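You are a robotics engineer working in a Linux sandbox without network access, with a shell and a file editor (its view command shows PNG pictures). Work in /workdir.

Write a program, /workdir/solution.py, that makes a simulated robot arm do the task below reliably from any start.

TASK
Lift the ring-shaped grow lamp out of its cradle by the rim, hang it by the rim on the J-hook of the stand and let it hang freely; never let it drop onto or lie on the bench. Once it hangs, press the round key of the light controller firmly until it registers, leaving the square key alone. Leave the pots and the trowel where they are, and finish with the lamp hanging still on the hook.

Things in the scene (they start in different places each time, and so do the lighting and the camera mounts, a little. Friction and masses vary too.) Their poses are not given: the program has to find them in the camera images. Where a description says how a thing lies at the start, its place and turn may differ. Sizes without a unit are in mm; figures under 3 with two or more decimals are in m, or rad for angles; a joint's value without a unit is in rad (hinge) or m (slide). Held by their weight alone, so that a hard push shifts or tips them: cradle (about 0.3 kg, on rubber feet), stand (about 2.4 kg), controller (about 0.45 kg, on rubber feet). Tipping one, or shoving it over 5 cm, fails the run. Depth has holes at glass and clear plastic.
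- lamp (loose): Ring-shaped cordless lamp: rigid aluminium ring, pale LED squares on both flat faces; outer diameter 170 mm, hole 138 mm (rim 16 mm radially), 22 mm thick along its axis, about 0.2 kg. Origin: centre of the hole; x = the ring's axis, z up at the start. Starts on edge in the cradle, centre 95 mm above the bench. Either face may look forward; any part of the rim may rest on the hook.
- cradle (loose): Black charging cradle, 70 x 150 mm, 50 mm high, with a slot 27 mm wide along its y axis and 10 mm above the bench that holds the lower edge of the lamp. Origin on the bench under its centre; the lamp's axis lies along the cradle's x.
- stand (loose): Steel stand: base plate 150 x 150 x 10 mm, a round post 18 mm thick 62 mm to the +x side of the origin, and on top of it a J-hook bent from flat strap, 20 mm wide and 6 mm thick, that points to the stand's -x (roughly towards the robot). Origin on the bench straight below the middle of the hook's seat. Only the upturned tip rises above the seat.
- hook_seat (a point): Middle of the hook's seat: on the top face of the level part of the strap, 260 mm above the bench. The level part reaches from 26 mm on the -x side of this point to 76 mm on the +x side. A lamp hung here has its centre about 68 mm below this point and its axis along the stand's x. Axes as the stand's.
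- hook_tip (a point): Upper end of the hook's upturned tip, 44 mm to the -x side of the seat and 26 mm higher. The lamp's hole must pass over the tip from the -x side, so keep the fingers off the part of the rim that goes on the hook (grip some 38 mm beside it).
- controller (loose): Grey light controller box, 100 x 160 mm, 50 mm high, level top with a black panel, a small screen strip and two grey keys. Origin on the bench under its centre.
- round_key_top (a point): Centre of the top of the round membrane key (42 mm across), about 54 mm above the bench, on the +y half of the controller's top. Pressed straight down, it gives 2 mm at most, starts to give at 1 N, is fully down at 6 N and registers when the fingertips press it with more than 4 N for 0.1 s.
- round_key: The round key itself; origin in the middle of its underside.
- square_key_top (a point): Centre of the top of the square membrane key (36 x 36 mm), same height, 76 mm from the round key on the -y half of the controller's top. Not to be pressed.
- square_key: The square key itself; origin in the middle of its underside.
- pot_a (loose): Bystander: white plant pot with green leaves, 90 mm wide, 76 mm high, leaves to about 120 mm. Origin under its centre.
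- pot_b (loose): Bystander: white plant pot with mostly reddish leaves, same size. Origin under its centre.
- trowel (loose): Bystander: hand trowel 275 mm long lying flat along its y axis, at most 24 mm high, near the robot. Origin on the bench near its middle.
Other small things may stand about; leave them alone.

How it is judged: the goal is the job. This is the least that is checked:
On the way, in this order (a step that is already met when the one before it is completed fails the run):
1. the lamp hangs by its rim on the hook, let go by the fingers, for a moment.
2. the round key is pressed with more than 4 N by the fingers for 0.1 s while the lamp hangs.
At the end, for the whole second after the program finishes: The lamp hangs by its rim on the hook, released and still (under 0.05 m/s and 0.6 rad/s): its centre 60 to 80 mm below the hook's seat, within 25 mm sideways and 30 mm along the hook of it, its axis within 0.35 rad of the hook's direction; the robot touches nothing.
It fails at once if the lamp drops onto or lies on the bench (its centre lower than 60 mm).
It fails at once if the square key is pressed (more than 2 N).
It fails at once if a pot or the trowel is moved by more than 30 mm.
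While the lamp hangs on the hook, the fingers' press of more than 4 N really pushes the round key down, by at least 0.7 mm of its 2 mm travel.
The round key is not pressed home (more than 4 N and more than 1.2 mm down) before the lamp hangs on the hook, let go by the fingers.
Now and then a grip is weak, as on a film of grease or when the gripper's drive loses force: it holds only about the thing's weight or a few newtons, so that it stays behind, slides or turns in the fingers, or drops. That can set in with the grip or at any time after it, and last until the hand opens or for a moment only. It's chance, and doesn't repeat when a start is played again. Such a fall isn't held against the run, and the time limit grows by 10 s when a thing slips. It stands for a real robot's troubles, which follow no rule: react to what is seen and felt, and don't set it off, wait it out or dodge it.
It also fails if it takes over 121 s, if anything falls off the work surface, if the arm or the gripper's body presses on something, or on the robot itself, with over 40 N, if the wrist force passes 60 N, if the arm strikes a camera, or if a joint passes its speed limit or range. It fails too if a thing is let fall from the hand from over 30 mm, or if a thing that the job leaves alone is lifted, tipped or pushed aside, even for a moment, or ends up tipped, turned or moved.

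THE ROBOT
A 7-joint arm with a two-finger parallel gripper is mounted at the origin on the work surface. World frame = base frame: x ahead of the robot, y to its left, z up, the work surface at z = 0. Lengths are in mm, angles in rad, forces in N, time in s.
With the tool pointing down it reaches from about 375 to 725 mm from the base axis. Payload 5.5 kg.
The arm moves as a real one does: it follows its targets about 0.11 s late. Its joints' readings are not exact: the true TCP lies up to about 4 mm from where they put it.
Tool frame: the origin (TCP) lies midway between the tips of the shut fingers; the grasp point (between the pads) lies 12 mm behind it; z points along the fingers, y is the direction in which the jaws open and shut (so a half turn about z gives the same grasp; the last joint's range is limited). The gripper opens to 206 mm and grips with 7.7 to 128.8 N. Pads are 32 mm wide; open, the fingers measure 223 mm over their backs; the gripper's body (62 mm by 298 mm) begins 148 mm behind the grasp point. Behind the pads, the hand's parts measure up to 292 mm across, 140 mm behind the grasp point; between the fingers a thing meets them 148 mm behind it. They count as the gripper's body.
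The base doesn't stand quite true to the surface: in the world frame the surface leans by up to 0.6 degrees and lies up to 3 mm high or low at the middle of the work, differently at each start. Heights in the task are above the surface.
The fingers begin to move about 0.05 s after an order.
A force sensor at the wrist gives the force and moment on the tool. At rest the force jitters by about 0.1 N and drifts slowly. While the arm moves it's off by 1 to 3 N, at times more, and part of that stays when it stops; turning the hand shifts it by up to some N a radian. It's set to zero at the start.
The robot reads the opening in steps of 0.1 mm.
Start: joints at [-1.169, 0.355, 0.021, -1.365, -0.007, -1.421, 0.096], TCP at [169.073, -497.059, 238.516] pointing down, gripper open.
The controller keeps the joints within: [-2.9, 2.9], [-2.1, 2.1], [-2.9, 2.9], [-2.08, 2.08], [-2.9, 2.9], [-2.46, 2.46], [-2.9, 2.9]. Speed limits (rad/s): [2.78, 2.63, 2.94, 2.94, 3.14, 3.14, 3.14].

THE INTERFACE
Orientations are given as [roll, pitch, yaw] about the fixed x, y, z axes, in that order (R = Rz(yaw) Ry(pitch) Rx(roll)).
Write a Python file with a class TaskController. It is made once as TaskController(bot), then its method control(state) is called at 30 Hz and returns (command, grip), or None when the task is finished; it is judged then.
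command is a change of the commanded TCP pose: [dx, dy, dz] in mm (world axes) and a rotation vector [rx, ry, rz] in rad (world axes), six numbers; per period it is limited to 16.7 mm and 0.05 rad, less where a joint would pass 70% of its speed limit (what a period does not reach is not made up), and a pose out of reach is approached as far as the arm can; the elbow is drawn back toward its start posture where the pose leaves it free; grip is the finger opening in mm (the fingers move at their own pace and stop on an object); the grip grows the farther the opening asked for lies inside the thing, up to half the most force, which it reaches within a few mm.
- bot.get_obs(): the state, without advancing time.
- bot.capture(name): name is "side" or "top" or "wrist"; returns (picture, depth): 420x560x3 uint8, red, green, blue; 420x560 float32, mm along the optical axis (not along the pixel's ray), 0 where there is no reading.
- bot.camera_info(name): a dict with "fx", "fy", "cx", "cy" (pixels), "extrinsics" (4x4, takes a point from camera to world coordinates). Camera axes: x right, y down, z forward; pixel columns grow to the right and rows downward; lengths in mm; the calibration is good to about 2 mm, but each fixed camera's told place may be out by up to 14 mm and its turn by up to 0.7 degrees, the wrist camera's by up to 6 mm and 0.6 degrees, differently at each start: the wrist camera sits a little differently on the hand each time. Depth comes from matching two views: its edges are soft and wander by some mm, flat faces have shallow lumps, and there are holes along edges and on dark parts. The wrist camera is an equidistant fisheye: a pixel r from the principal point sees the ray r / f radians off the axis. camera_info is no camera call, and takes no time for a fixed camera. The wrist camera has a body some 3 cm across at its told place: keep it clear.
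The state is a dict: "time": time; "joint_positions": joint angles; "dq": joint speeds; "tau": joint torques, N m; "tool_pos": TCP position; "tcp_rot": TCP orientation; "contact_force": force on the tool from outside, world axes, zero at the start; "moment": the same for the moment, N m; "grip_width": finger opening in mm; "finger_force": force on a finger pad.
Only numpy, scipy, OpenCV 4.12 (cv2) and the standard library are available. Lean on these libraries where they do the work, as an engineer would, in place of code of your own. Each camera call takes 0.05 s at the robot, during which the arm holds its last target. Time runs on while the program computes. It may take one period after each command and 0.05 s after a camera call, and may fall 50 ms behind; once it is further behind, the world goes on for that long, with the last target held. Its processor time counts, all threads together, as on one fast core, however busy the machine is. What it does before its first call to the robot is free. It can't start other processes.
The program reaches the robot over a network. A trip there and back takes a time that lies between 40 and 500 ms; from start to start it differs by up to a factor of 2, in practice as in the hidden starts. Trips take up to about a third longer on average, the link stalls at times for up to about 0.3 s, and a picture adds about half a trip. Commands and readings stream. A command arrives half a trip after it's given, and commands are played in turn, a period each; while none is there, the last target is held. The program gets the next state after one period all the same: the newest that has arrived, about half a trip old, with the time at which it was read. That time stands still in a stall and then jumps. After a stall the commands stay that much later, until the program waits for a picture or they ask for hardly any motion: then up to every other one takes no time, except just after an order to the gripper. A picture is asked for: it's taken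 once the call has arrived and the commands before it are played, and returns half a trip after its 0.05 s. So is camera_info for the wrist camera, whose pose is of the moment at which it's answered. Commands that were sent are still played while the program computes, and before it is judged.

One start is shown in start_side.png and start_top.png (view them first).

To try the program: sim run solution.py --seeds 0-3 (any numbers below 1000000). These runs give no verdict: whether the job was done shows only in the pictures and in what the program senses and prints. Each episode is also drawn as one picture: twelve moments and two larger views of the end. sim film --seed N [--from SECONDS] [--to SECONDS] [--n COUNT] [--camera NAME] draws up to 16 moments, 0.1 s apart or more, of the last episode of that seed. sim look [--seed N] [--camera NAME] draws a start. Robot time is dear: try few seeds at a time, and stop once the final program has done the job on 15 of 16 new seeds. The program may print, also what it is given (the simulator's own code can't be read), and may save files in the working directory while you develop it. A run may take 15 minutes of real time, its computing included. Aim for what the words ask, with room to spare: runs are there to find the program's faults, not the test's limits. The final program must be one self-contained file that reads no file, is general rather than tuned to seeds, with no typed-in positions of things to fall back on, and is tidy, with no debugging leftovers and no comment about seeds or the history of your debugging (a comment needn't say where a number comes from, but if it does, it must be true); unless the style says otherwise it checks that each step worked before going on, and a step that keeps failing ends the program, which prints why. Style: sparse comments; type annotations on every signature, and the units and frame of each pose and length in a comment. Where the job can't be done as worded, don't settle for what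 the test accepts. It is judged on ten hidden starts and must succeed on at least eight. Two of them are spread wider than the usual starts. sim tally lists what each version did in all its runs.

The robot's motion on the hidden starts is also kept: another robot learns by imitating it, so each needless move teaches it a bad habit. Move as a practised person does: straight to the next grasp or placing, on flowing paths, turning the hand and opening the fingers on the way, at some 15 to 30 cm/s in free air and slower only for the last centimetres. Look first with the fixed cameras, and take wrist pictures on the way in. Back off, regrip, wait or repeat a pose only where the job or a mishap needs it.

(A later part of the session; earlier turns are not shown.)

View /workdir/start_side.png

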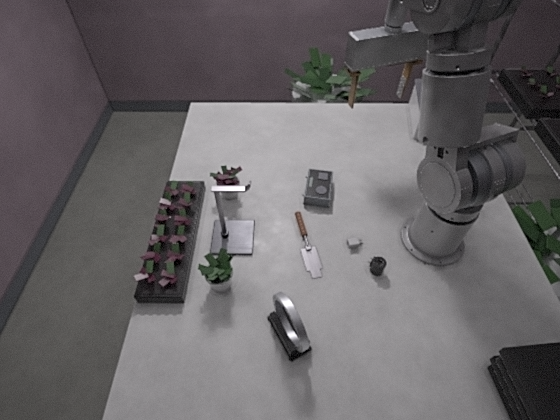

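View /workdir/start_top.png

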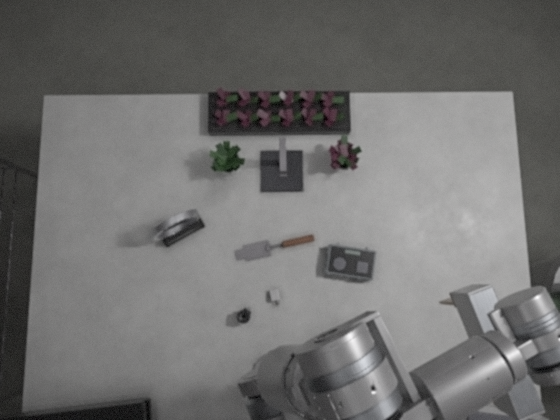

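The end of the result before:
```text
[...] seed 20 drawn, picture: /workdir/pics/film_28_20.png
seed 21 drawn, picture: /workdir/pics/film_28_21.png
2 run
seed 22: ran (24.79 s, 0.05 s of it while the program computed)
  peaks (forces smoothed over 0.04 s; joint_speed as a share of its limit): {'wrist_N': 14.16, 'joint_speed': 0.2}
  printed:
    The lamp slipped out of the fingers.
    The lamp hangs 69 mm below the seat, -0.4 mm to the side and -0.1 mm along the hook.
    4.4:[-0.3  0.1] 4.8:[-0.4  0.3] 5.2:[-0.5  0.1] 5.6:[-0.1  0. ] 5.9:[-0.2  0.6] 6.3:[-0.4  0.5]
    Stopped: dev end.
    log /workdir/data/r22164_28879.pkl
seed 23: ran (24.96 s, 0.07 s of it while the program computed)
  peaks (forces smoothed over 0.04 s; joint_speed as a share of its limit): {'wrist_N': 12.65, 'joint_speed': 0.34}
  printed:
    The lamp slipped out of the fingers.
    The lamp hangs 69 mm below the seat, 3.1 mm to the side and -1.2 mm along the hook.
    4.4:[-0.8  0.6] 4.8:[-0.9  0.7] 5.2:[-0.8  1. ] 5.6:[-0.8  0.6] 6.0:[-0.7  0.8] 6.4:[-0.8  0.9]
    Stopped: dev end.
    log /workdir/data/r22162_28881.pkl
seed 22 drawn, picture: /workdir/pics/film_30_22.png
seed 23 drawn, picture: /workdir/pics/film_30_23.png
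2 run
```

```bash
cd /workdir; python3 pl.py data/r22130_26322.pkl; sim film --seed 22 --from 4.5 --to 12 --n 16
```

View /workdir/pics/caps.png

```text
picture: /workdir/pics/part_0_22.png
```

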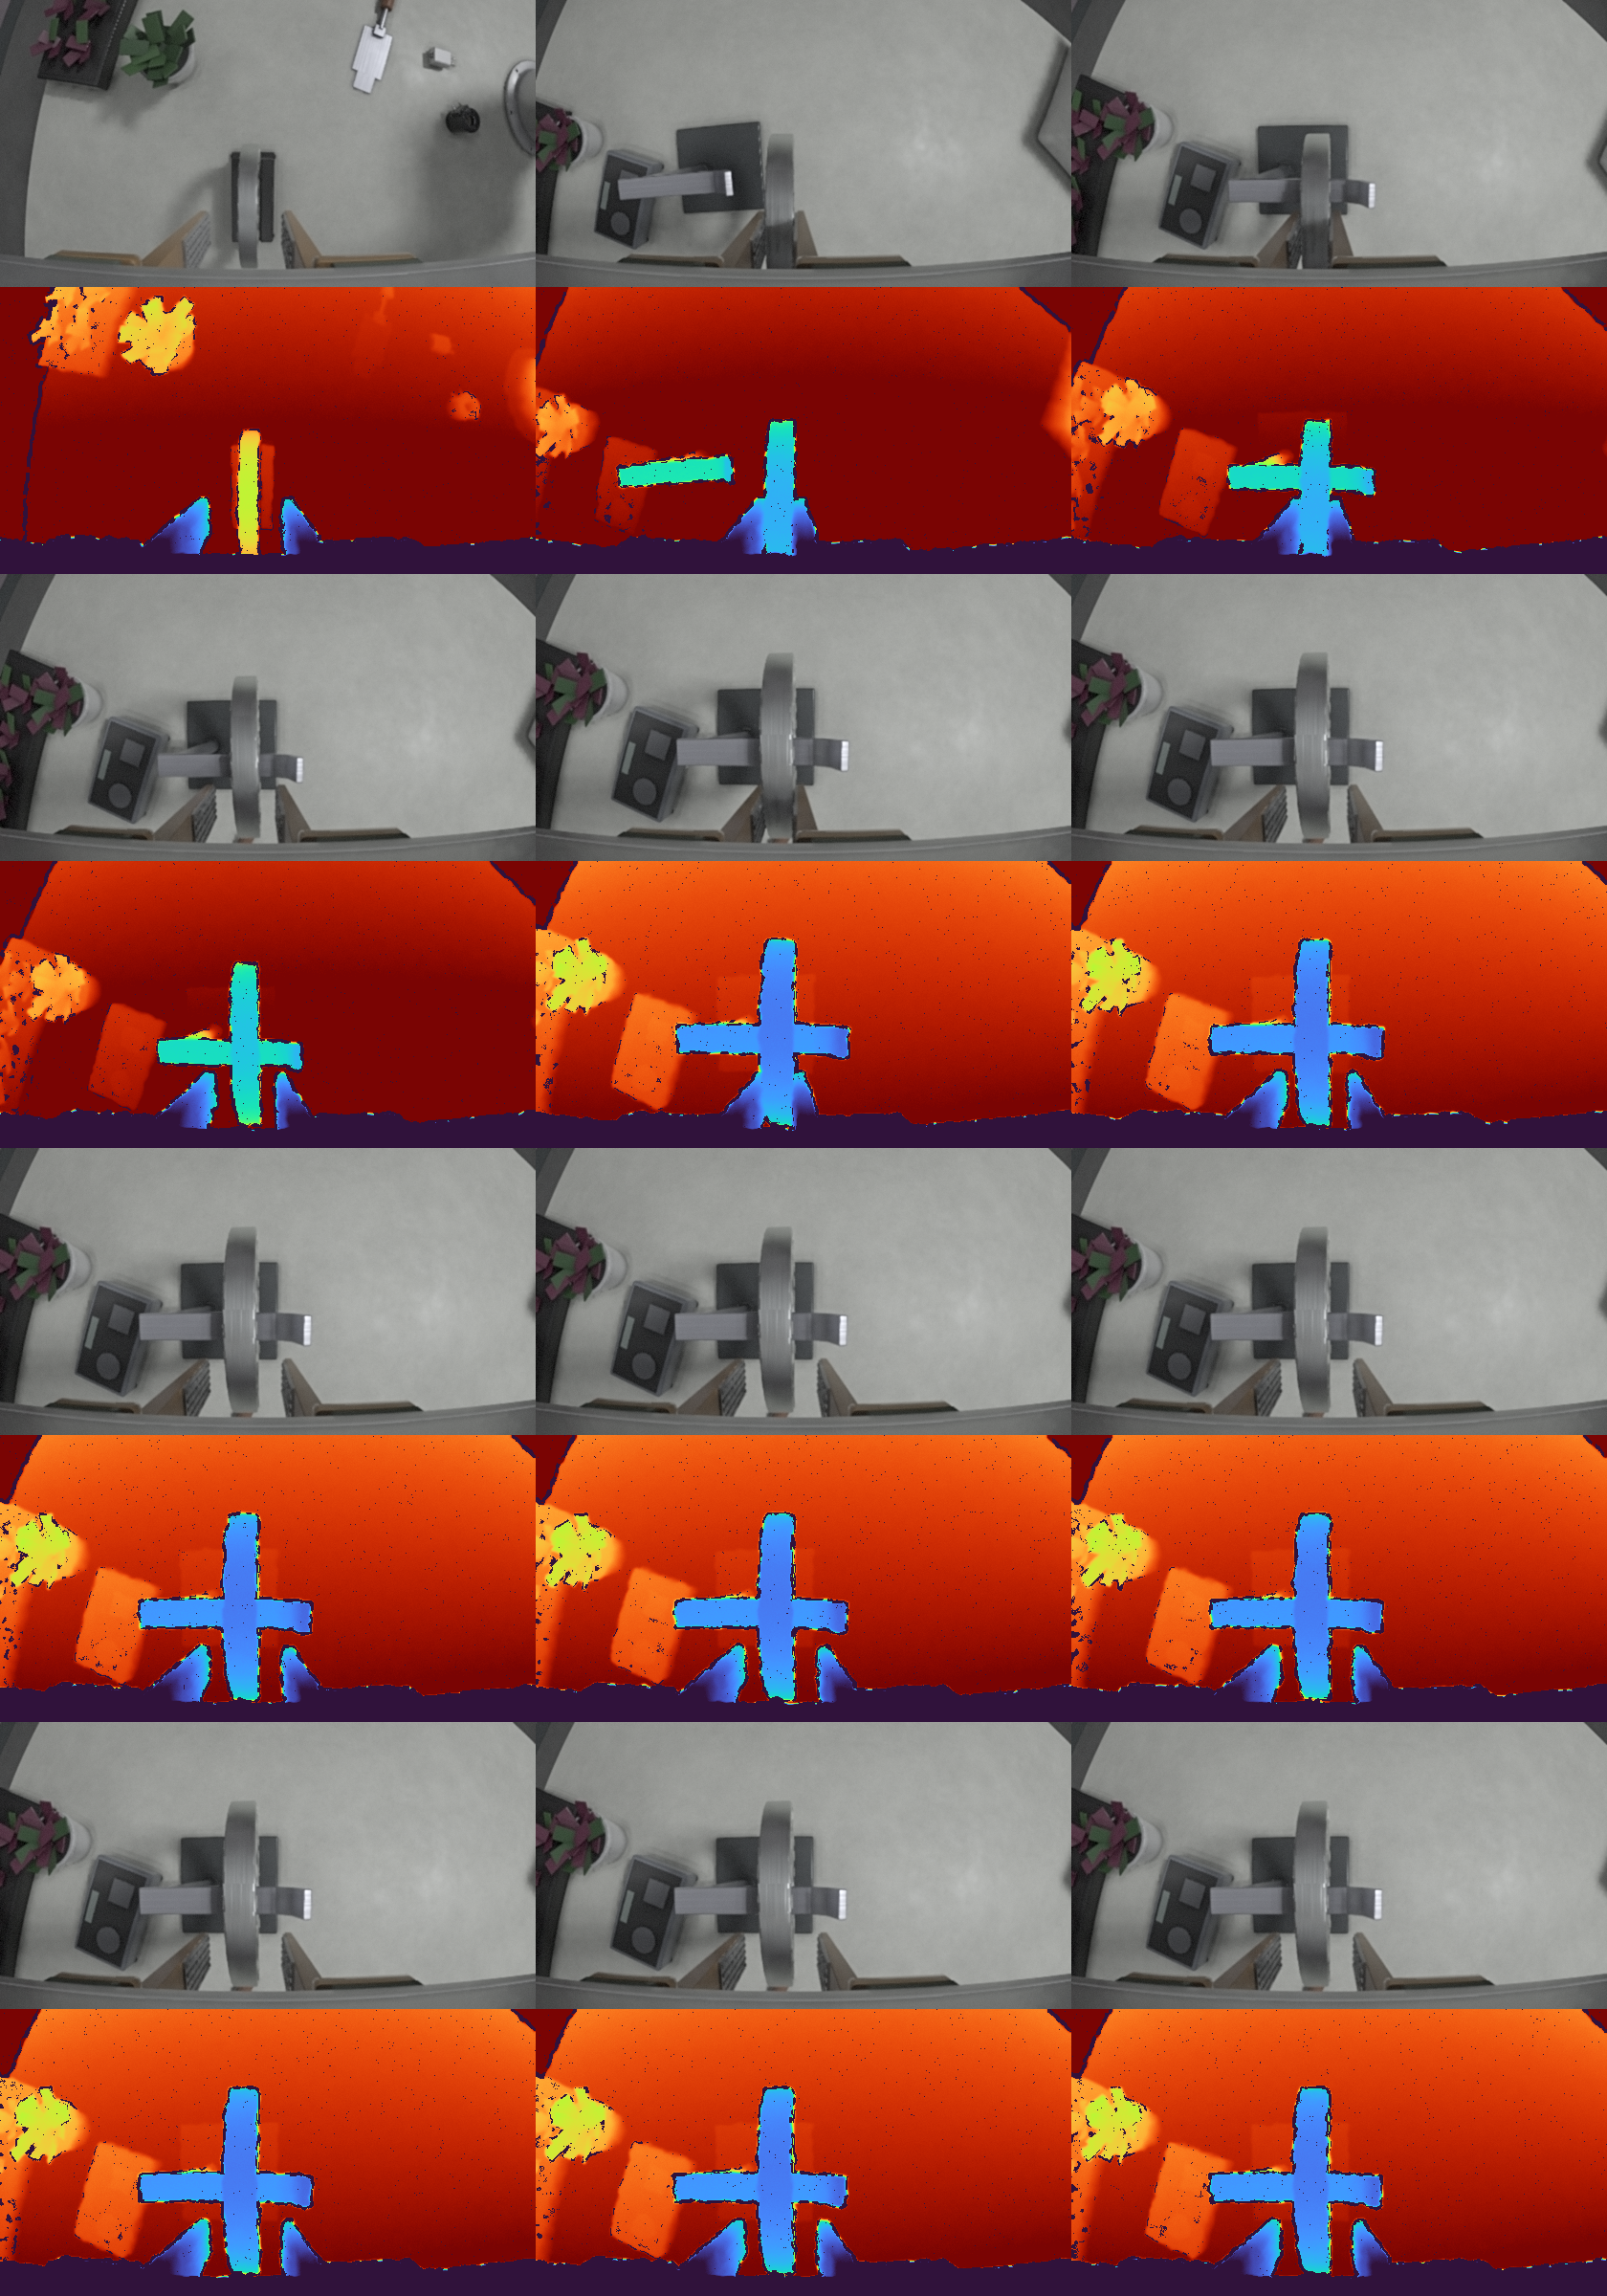

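```bash
cd /workdir; sed -n '/^# -* paths/,$p' solution.py; awk 'length>130' solution.py | wc -l; sim tally
```

```text
# ---------------------------------------------------------------- paths


def hand_down(yaw: float) -> Rotation:
    """Tool -> world for a hand that points down with its x axis at yaw (rad)."""
    return Rotation.from_euler("xyz", [np.pi, 0.0, yaw])


def lean(pos: Array) -> Rotation:
    """The outward lean of the hand that keeps the elbow bent with the TCP at pos (mm, world)."""
    radius = np.hypot(pos[..., 0], pos[..., 1])
    excess = radius - np.sqrt(EASY_REACH**2 - (pos[..., 2] + WRIST_LENGTH - SHOULDER_HEIGHT) ** 2)
    angle = 8.0 * np.logaddexp(0.0, excess / 8.0) / WRIST_LENGTH
    return Rotation.from_rotvec((angle / radius)[..., None] * np.cross(pos, UP))


def tcp_for(target: Array, yaw: float, point: Array) -> Array:
    """The TCP (mm, world) that puts a point (mm, tool frame) at the target (mm, world), lean included."""
    offset = hand_down(yaw).apply(point)
    return target - lean(target - offset).apply(offset)


def wrist_excess(pos: Array, yaw: float) -> float:
    """How far (rad) a hand at pos (mm, world) and yaw asks the last joint to turn beyond its room."""
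    return max(abs(azimuth(pos) - yaw) - WRIST_LIMIT, 0.0)


def seat_aim(held: Array) -> tuple[Array, float]:
    """The point (mm, tool frame) to centre under the hook, and its resting height (mm, seat frame).

    That is the lamp's centre, held, unless the lamp has turned so that the fingers would meet the hook.
    """
    off_centre = float(np.clip(BESIDE - held[0], 0.0, 45.0))
    return held + [off_centre, 0, 0], -np.sqrt(RING_INNER**2 - (off_centre + STRAP_WIDTH / 2) ** 2)


def curve(controls: list[Array]) -> Array:
    """A smooth path from the first control point to the last (mm, world)."""
    degree = min(3, len(controls) - 1)
    knots = np.r_[np.zeros(degree), np.linspace(0, 1, len(controls) - degree + 1), np.ones(degree)]
    return BSpline(knots, np.array(controls), degree)(np.linspace(0, 1, 161))


def around_base(start: Array, end: Array, share: float, height: float) -> Array:
    """A point part of the way from start to end, bowed away from the robot's base (mm, world)."""
    point = start + share * (end - start)
    least = min(np.hypot(*start[:2]), np.hypot(*end[:2]), 470.0)
    return np.r_[point[:2] * max(1.0, least / np.hypot(*point[:2])), height]


def arc_length(path: Array) -> Array:
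    return np.r_[0.0, np.cumsum(np.linalg.norm(np.diff(path, axis=0), axis=1) + 1e-6)]


def turn_share(path: Array, span: tuple[float, float]) -> Array:
    """How much of the hand's turn is done at each point; it turns within span (mm along the path)."""
    along = arc_length(path)
    end = min(span[1], along[-1])
    start = min(span[0], end / 2)
    u = np.clip((along - start) / (end - start), 0, 1)
    return u * u * (3 - 2 * u)


def schedule(path: Array, yaws: Array, limit: Array) -> Array:
    """Distance along the path (mm) at each period, given the hand's yaw (rad) and speed limit (mm/s)."""
    along = arc_length(path)
    bend = np.linalg.norm(np.gradient(np.gradient(path, along, axis=0), along, axis=0), axis=1)
    turning = abs(np.gradient(yaws, along))
    limit = np.minimum.reduce([limit, np.sqrt(ACCEL / (bend + 1e-9)), TURN_RATE / (turning + 1e-9)])
    limit[[0, -1]] = 0.0
    speed = np.sqrt((limit**2 + 2 * ACCEL * abs(along - along[:, None])).min(1))
    times = np.r_[0.0, np.cumsum(2 * np.diff(along) / (speed[1:] + speed[:-1]))]
    ticks = np.arange(-1, np.ceil(times[-1] / PERIOD) + 3) * PERIOD
    return uniform_filter1d(np.interp(ticks, times, along), 5, mode="nearest")


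def hand_points(opening: float) -> Array:
    """Points on the fingers, the gripper's body and the camera: mm, tool frame."""
    fingers = [[x, side * (opening / 2 + thick), z] for x in (-PAD_HALF_WIDTH, PAD_HALF_WIDTH) for side in (-1, 1)
               for thick, z in ((0, 0), (9, 0), (14, -35), (20, -75), (30, -110), (43, -152))]
    body = [[x, y, -160] for x in (-31, 31) for y in np.linspace(-149, 149, 15)]
    return np.array(fingers + body + [[85, 0, -235], [85, 35, -235]], float)


def lamp_points() -> Array:
    """Points on the gripped lamp: mm, tool frame."""
    angles = np.linspace(0, 2 * np.pi, 20, endpoint=False)
    return HOLD + [[RING_OUTER * np.cos(a), side * RING_THICK / 2, RING_OUTER * np.sin(a)] for a in angles for side in (-1, 1)]


def swept(path: Array, start: float, end: float, span: tuple[float, float], points: Array) -> Array:
    """Where tool-frame points are (mm, world) at every fourth point of a path turning from yaw start to end."""
    yaws = start + turn_share(path, span)[::4] * (end - start)
    turns = lean(path[::4]) * Rotation.from_rotvec(yaws[:, None] * UP) * hand_down(0.0)
    return path[::4, None] + points @ turns.as_matrix().transpose(0, 2, 1)


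def stand_gaps(points: Array, hook: Pose, loaded: bool) -> Array:
    """Least distance (mm) from each set of world points to the space below the hook and, if loaded, its lamp."""
    local = hook.local(points)
    inside = np.clip(local, [TIP_X - 3, -STRAP_WIDTH / 2, -np.inf], [STRAP_END_X, STRAP_WIDTH / 2, TIP_RISE])
    gaps = np.linalg.norm(local - inside, axis=-1)
    if loaded:
        radial = np.hypot(local[..., 1], np.maximum(local[..., 2] + HANG_DROP, 0)) - RING_OUTER
        axial = abs(local[..., 0]) - RING_THICK / 2
        gaps = np.minimum(gaps, np.hypot(np.maximum(radial, 0), np.maximum(axial, 0)))
    return gaps.min(-1)


# ---------------------------------------------------------------- the task

WHOLE_WAY = (0.0, np.inf)
ONCE_CLEAR = (70.0, np.inf)  # mm along a path that starts beside something


class TaskController:
    camera: WristCamera
    lamp: Pose  # centre, while it stands on edge
    hook: Pose  # seat
    box: Pose  # middle of the controller's top
    pick_side: float  # the hand's yaw relative to the lamp's axis, rad
    hang_side: float  # the hand's yaw relative to the hook, rad

    def __init__(self, bot: Any) -> None:
        self.bot = bot
        self.state: dict = {}
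        self.pos = np.zeros(3)  # commanded TCP: mm, world
        self.yaw = 0.0  # commanded heading of the tool's x axis: rad, world, not wrapped
        self.rot = Rotation.identity()  # commanded tool -> world, lean included
        self.grip = 0.0  # commanded opening, mm
        self.steps = self.job()

    def control(self, state: dict) -> Command | None:
        self.state = state
        try:
            return next(self.steps, None)
        except Failure as reason:
            print(f"Stopped: {reason}.")
            return None

    def job(self) -> Steps:
        self.look_around()
        for attempt in range(TRIES):
            yield from self.pick_up(attempt == 0)
            if (yield from self.carry()) and (yield from self.thread()):
                break
            print("The lamp slipped out of the fingers.")
            yield from self.find_lamp_again()
        else:
            raise Failure("the lamp keeps slipping out of the fingers")
        yield from self.let_hang()
        key = yield from self.find_round_key()
        yield from self.press(key)

    # -- sensing

    def read_pose(self) -> tuple[Array, Rotation]:
        """TCP (mm, world) and tool -> world as last read."""
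        self.state = self.bot.get_obs()
        return np.array(self.state["tool_pos"], float), Rotation.from_euler("xyz", self.state["tcp_rot"])

    def overview(self, name: str) -> Array:
        return bench_grid(self.bot.capture(name)[1], self.bot.camera_info(name))

    def look(self) -> Steps:
        """Take a wrist picture; returns the WristView."""
        yield from self.hold(2)
        picture, depth = self.bot.capture("wrist")
        pos, rot = self.read_pose()
        if np.linalg.norm(pos - self.pos) > 7 or (rot * self.rot.inv()).magnitude() > 0.03:
            self.pos, self.rot = pos, rot  # the arm did not get all the way
            self.yaw += wrap(self.state["tcp_rot"][2] - self.yaw, 2 * np.pi)
        return WristView(picture, self.camera.grid(depth), pos, rot)

    def look_for(self, what: str, fit: Callable[[WristView], Any]) -> Steps:
        """Take wrist pictures until fit finds something; returns the view and the find."""
        for _ in range(TRIES):
            view = yield from self.look()
            found = fit(view)
            if found is not None:
                return view, found
        raise Failure(f"the wrist camera does not show {what}")

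    def lamp_lost(self) -> bool:
        return self.state["grip_width"] < RING_THICK - 5

    def lost_or_bumped(self) -> bool:
        return self.lamp_lost() or np.hypot(*self.state["moment"][:2]) > BUMP_MOMENT

    # -- moving

    def step(self, pos: Array, yaw: float) -> Command:
        """The command that takes the TCP's target to pos (mm, world) and yaw (rad)."""
        rot = lean(pos) * hand_down(yaw)
        change = np.r_[pos - self.pos, (rot * self.rot.inv()).as_rotvec()]
        self.pos, self.yaw, self.rot = pos, yaw, rot
        return change, self.grip

    def hold(self, periods: int) -> Steps:
        for _ in range(periods):
            yield np.zeros(6), self.grip

    def move(self, path: Array, yaw: float, span: tuple[float, float] = WHOLE_WAY, speed: float = FAST,
             leave: float = FAST, land: float = 30.0, stop: Callable[[], bool] | None = None) -> Steps:
        """Follow the path (mm, world) and turn to yaw, easing from the leave to the land speed (mm/s).

        Returns None, or the state in which stop made it brake.
        """
        along = arc_length(path)
        yaws = self.yaw + turn_share(path, span) * (yaw - self.yaw)
        limit = np.minimum(speed, np.minimum(leave + 8 * along, land + 6 * (along[-1] - along)))
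        progress = schedule(path, yaws, limit)
        tick, pace, stopped = 0.0, 1.0, None
        while pace > 0 and tick <= len(progress) - 1:
            at = np.interp(tick, np.arange(len(progress)), progress)
            *pos, heading = (np.interp(at, along, column) for column in (*path.T, yaws))
            yield self.step(np.array(pos), heading)
            if stopped is None and stop and stop():
                stopped = self.state
            if stopped is not None:
                pace -= 0.125 if self.lamp_lost() else 0.5
            tick += pace
        return stopped

    def clear_path(self, paths: Iterable[Array], yaw: float, span: tuple[float, float], points: Array, margin: float,
                   loaded: bool = False) -> Array:
        """The first path (mm, world) that keeps the points (mm, tool frame) margin (mm) off the stand, else the clearest.

        Near its ends a path may come as close as the ends themselves are.
        """
        tried, shares = [], []
        for path in paths:
            gaps, along = stand_gaps(swept(path, self.yaw, yaw, span, points), self.hook, loaded), arc_length(path)[::4]
            leaving = 0.7 * gaps[0] + 0.15 * np.maximum(along - ONCE_CLEAR[0], 0)
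            arriving = 0.8 * gaps[-1] + 0.05 * (along[-1] - along)
            tried.append(path)
            shares.append((gaps / np.clip(np.minimum(leaving, arriving), 5.0, margin)).min())
            if shares[-1] >= 1:
                return path
        if max(shares) < 0.3:
            raise Failure("there is no clear way past the stand")
        return tried[np.argmax(np.array(shares) > 0.9 * max(shares))]

    def set_fingers(self, opening: float, periods: int) -> Steps:
        """Ramp the fingers to the opening (mm)."""
        for width in np.linspace(self.grip, opening, periods + 1)[1:]:
            self.grip = float(width)
            yield from self.hold(1)

    def pinch(self) -> Steps:
        """Close on the rim until the grip is firm."""
        for _ in range(TRIES):
            yield from self.set_fingers(GRIP_WIDTH, 10)
            for _ in range(30):
                if self.state["finger_force"] > 40 and abs(self.state["grip_width"] - RING_THICK) < 4:
                    return
                yield from self.hold(1)
            print("The grip is not firm; gripping again.")
            yield from self.set_fingers(OPEN_WIDTH, 10)
        raise Failure("the fingers get no firm grip on the lamp")

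    # -- fetching the lamp

    def look_around(self) -> None:
        for name in ("top", "top", "side", "side"):
            grid = self.overview(name)
            things = {"lamp": spot_lamp(grid), "hook": spot_hook(grid), "controller": spot_box(grid)}
            missing = [what for what, thing in things.items() if thing is None]
            if not missing:
                break
        else:
            raise Failure(f"cannot find the {' or the '.join(missing)}")
        self.lamp, self.hook, self.box = things.values()
        info, depth = self.bot.camera_info("wrist"), self.bot.capture("wrist")[1]
        self.pos, self.rot = self.read_pose()
        self.yaw, self.grip = self.state["tcp_rot"][2], self.state["grip_width"]
        self.camera = WristCamera(info, depth, self.pos, self.rot, self.grip)

    def before_tip(self, yaw: float) -> Array:
        """The TCP (mm, world) with the gripped lamp ready to pass over the tip."""
        return tcp_for(self.hook.world([FRONT_X, 0, OVER_TIP - HANG_DROP]), yaw, HOLD)

    def choose_sides(self) -> None:
        """Either half turn of the hand will do: take the least turning that the last joint has room for."""
        def cost(sides: tuple[float, float]) -> float:
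            pick, hang = self.lamp.yaw + sides[0], self.hook.yaw + sides[1]
            excess = wrist_excess(tcp_for(self.lamp.pos, pick, HOLD), pick) + wrist_excess(self.before_tip(hang), hang)
            return abs(pick - self.yaw) + 2 * abs(hang - pick) + 200 * excess

        self.pick_side, self.hang_side = min(product((-np.pi / 2, np.pi / 2), repeat=2), key=cost)

    def reach_over_lamp(self) -> Steps:
        yaw = self.lamp.yaw + self.pick_side
        start, above = self.pos, tcp_for(self.lamp.pos, yaw, HOLD) + 105 * UP
        paths = (curve([start, *(around_base(start, above, share, height) for share in (0.15, 0.5, 0.95)), above])
                 for height in max(start[2], above[2]) + np.arange(0.0, 150.0, 15.0))
        self.grip = OPEN_WIDTH
        yield from self.move(self.clear_path(paths, yaw, WHOLE_WAY, hand_points(OPEN_WIDTH), 45.0), yaw)

    def pick_up(self, first: bool) -> Steps:
        self.choose_sides()
        yield from self.reach_over_lamp()
        _, lamp = yield from self.look_for("the lamp", lambda view: fit_ring(view.cloud(), self.lamp, 54.0))
        if first:
            shift = (lamp.pos - self.lamp.pos) * [1, 1, 0]  # the fixed camera's error, much the same for all things
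            self.hook.pos += shift
            self.box.pos += shift
        self.lamp = lamp
        yaw = lamp.yaw + self.pick_side
        grasp = tcp_for(lamp.pos, yaw, HOLD)
        if stand_gaps(grasp + hand_down(yaw).apply(hand_points(OPEN_WIDTH)), self.hook, False) < 20:
            grasp += 16 * UP  # a shallower grip keeps the gripper's body above the hook
        yield from self.move(curve([self.pos, grasp + 85 * UP, grasp + 60 * UP, grasp]), yaw, (0.0, 55.0), land=20.0)
        yield from self.pinch()

    def carry(self) -> Steps:
        """Lift the lamp out and bring it before the hook's tip; returns False if it slips out."""
        yaw = self.hook.yaw + self.hang_side
        start, front = self.pos, self.before_tip(yaw)

        def route(back: float, rise: float) -> Array:
            """Swings back (mm) in front of the hook, or rises (mm) to pass over it."""
            lead, height = about_z(self.hook.yaw) @ [-back, 0, 0], front[2] + rise
            near = min(150 / np.linalg.norm((front - start)[:2]), 0.45)
            gate = around_base(start, front, 1.0 if rise else 1 - near, height) + lead
            return curve([start, start + 60 * UP, start + (115 + rise) * UP, around_base(start, gate, 0.25, height) + near * lead,
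                          gate, front])

        paths = (route(back, rise) for rise in (0.0, 210.0) for back in np.arange(0.0, 260.0, 20.0))
        path = self.clear_path(paths, yaw, ONCE_CLEAR, np.vstack([lamp_points(), hand_points(RING_THICK)]), 32.0)
        return not (yield from self.move(path, yaw, ONCE_CLEAR, leave=30.0, stop=self.lamp_lost))

    def find_lamp_again(self) -> Steps:
        view = yield from self.look()
        if fit_ring(view.cloud(), self.lamp, 20.0):
            return
        lamp = spot_lamp(view.world(view.grid)) or spot_lamp(self.overview("side")) or spot_lamp(self.overview("top"))
        if lamp is not None:
            self.lamp = lamp
        elif np.linalg.norm((self.pos - self.lamp.pos)[:2]) > 250:  # any nearer, the arm may just be hiding it
            raise Failure("the lamp fell and no longer stands on edge")

    # -- hanging it

    def thread(self) -> Steps:
        """Pass the hole over the tip and lower the rim to the seat; returns False if the lamp is gone before."""
        for _ in range(TRIES):
            view, self.hook = yield from self.look_for("the hook", lambda view: fit_hook(view.cloud(), self.hook))
            if self.lamp_lost():
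                return False
            held = fit_held_ring(view.points())
            if held is None:
                continue
            yaw = self.hook.yaw + self.hang_side
            aim, resting = seat_aim(held)
            over = resting + OVER_TIP
            way = [(FRONT_X, over), (TIP_X - 22, over), (TIP_X + 8, over), (-8, over - 4), (0, over - 28), (0, resting + SEAT_GAP)]
            front, *controls = (tcp_for(self.hook.world([x, 0, z]), yaw, aim) for x, z in way)
            if np.linalg.norm(front - self.pos) > 20:
                print("The lamp is not lined up with the tip; lining it up first.")
                controls.insert(0, front)
            stopped = yield from self.move(curve([self.pos, *controls]), yaw, (0.0, 45.0), 150.0, land=6.0, stop=self.lost_or_bumped)
            if not stopped or self.lamp_lost() or self.hook.local(stopped["tool_pos"])[0] > TIP_X + 20:
                return True
            print("The lamp bumped into the tip; backing off.")
            yield from self.move(curve([self.pos, front]), yaw, speed=120.0)
        raise Failure("the lamp does not go over the hook's tip")

    def centre_on_seat(self) -> Steps:
        """Line the rim up with the seat, or the lamp rocks for long; returns False if the grip does not allow it."""
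        for _ in range(TRIES):
            if self.lamp_lost():
                break
            view, self.hook = yield from self.look_for("the hook through the lamp", lambda view: refit_seat(view.cloud(), self.hook))
            held = fit_held_ring(view.points())
            if held is None:
                continue
            aim, resting = seat_aim(held)
            along, aside, height = self.hook.local(view.world(aim))
            squarely = aim[0] - held[0] < 1.0
            if abs(aside) < (2.0 if squarely else 6.0) and height - resting < 4.0 and abs(along) < 8.0:
                return squarely
            change = about_z(self.hook.yaw) @ [-along, -aside, resting + SEAT_GAP - height]
            yield from self.move(curve([self.pos, self.pos + change]), self.yaw, speed=60.0, land=8.0)
            yield from self.hold(3)
        return False

    def let_hang(self) -> Steps:
        for _ in range(TRIES):
            centred = yield from self.centre_on_seat()
            yield from self.set_fingers(OPEN_WIDTH, 5)
            hanging = Pose(self.hook.world([0, 0, -HANG_DROP]), self.hook.yaw)
            view, lamp = yield from self.look_for("the lamp on the hook", lambda view: fit_ring(view.cloud(), hanging, 30.0))
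            self.hook = refit_seat(view.cloud(), self.hook) or self.hook
            along, aside, height = self.hook.local(lamp.pos)
            if centred and abs(along) < 12 and abs(aside) < 5 and abs(height + HANG_DROP) < 6 and abs(lamp.yaw - self.hook.yaw) < 0.15:
                print(f"The lamp hangs {-height:.0f} mm below the seat, {aside:.1f} mm to the side and {along:.1f} mm along the hook.")
                return
            print("The lamp rocks on the hook; steadying it.")
            yaw = self.hook.yaw + self.hang_side
            grasp = tcp_for(hanging.world([along, 0, 0]), yaw, HOLD + [5, 0, 0])
            yield from self.move(curve([self.pos, np.r_[grasp[:2], (self.pos[2] + grasp[2]) / 2], grasp]), yaw, speed=120.0)
            yield from self.pinch()
        yield from self.set_fingers(OPEN_WIDTH, 5)
        raise Failure("the lamp does not come to rest on the hook")

    # -- pressing the key

    def press_yaw(self, key: Array) -> float:
        """The nearest yaw (rad) that keeps the hand clear of the stand and lamp at the key (mm, world)."""
        yaws = [yaw for yaw in self.yaw + np.array(sorted(np.linspace(-2.4, 2.4, 25), key=abs)) if not wrist_excess(key, yaw)]
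        gaps = np.array([stand_gaps(key + hand_down(yaw).apply(hand_points(0)), self.hook, True) for yaw in yaws])
        if gaps.max() < 12:
            raise Failure("the stand leaves the hand no room at the key")
        return yaws[np.argmax(gaps > min(50, gaps.max() - 5))]

    def reach_over_key(self, key: Array) -> Steps:
        """Draw the fingers off the lamp, shut them and stop where the camera sees the key (mm, world)."""
        yaw = self.press_yaw(key)
        start, above = self.pos, key + hand_down(yaw).apply([-28, 0, -100])
        aside = hand_down(self.yaw).apply([-1.0, 0.0, 0.0])
        aside *= np.clip(0.2 * aside @ (above - start), 0.0, 45.0)

        def route(top: float, wide: float) -> Array:
            """Climbs to top (mm, world) and comes down a share wide of the way along."""
            out = np.r_[(start + 1.5 * aside)[:2], top]
            return curve([start, np.r_[(start + 0.7 * aside)[:2], top - 20], out, around_base(out, above, wide, top),
                          around_base(out, above, wide + 0.5, (top + above[2]) / 2), above])

        paths = (route(start[2] + rise, wide) for rise in np.arange(35.0, 160.0, 10.0) for wide in (0.4, 0.7))
        path = self.clear_path(paths, yaw, ONCE_CLEAR, hand_points(OPEN_WIDTH), 25.0, loaded=True)
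        for command in self.move(path, yaw, ONCE_CLEAR, leave=60.0):
            if stand_gaps(self.pos[None], self.hook, True) > 45:
                self.grip = 0.0
            yield command

    def find_round_key(self) -> Steps:
        """Returns the round key's top centre (mm, world), with the shut fingers above it."""
        for way_round in (1, -1):
            guess = Pose(self.box.world(way_round * ROUND_KEY), self.box.yaw)
            yield from self.reach_over_key(guess.pos)
            _, (top, is_round) = yield from self.look_for("a key", lambda view: fit_key(self.camera, view, guess))
            if is_round:
                return top
        raise Failure("neither key looks round")

    def press(self, key: Array) -> Steps:
        """Press the key (top centre: mm, world) home and let it up again."""
        unloaded = self.state["contact_force"][2]
        yield from self.move(curve([self.pos, key + 60 * UP, key + 30 * UP, key + 2.5 * UP]), self.yaw, land=8.0)
        since, registered = None, False
        while not registered and self.pos[2] > key[2] - 10:
            force, on_finger = self.state["contact_force"][2] - unloaded, self.state["finger_force"]
            if force > (KEY_HOME_FORCE + 0.5 if on_finger > 2.5 else 15.0):
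                since = since or self.state["time"]
                registered = self.state["time"] - since > 0.15
                yield from self.hold(1)
                continue
            # Readings come late, so the target leads them by little more than the travel the key has left.
            since = None
            lead = 0.5 + np.clip((KEY_HOME_FORCE - force) / KEY_STIFFNESS if on_finger > 0.3 else np.inf, 0, 1.8)
            rate = np.clip((self.pos[2] - self.state["tool_pos"][2] + lead) / PERIOD, 0.6, 7.0)
            yield self.step(self.pos - rate * PERIOD * UP, self.yaw)
        yield from self.move(curve([self.pos, self.pos + 40 * UP]), self.yaw)
        if not registered:
            raise Failure("the fingers do not feel the round key")
        print(f"The round key was pressed with {force:.0f} N.")
5
version 1, probe.py: 6 runs, on seeds 0-5; peak wrist force 0 N, highest fall 0 mm, largest shift of a thing to be left alone 0 mm
version 2, dev.py: 2 runs, on seeds 0-1; peak wrist force 32 N, highest fall 0 mm, largest shift of a thing to be left alone 2 mm
version 3, dev.py: 8 runs, on seeds 2-9; peak wrist force 30 N, highest fall 0 mm, largest shift of a thing to be left alone 3 mm
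version 4, dev.py: 1 runs, on seeds 10; peak wrist force 6 N, highest fall 0 mm, largest shift of a thing to be left alone 3 mm
version 5, dev.py: 1 runs, on seeds 11; peak wrist force 4 N, highest fall 1 mm, largest shift of a thing to be left alone 0 mm
version 6, dev.py: 8 runs, on seeds 12-19; peak wrist force 22 N, highest fall 0 mm, largest shift of a thing to be left alone 4 mm
version 7, dev.py: 2 runs, on seeds 20-21; peak wrist force 8 N, highest fall 1 mm, largest shift of a thing to be left alone 2 mm
version 8, dev.py: 2 runs, on seeds 22-23; peak wrist force 14 N, highest fall 0 mm, largest shift of a thing to be left alone 2 mm
The program as it stands hasn't run.
```

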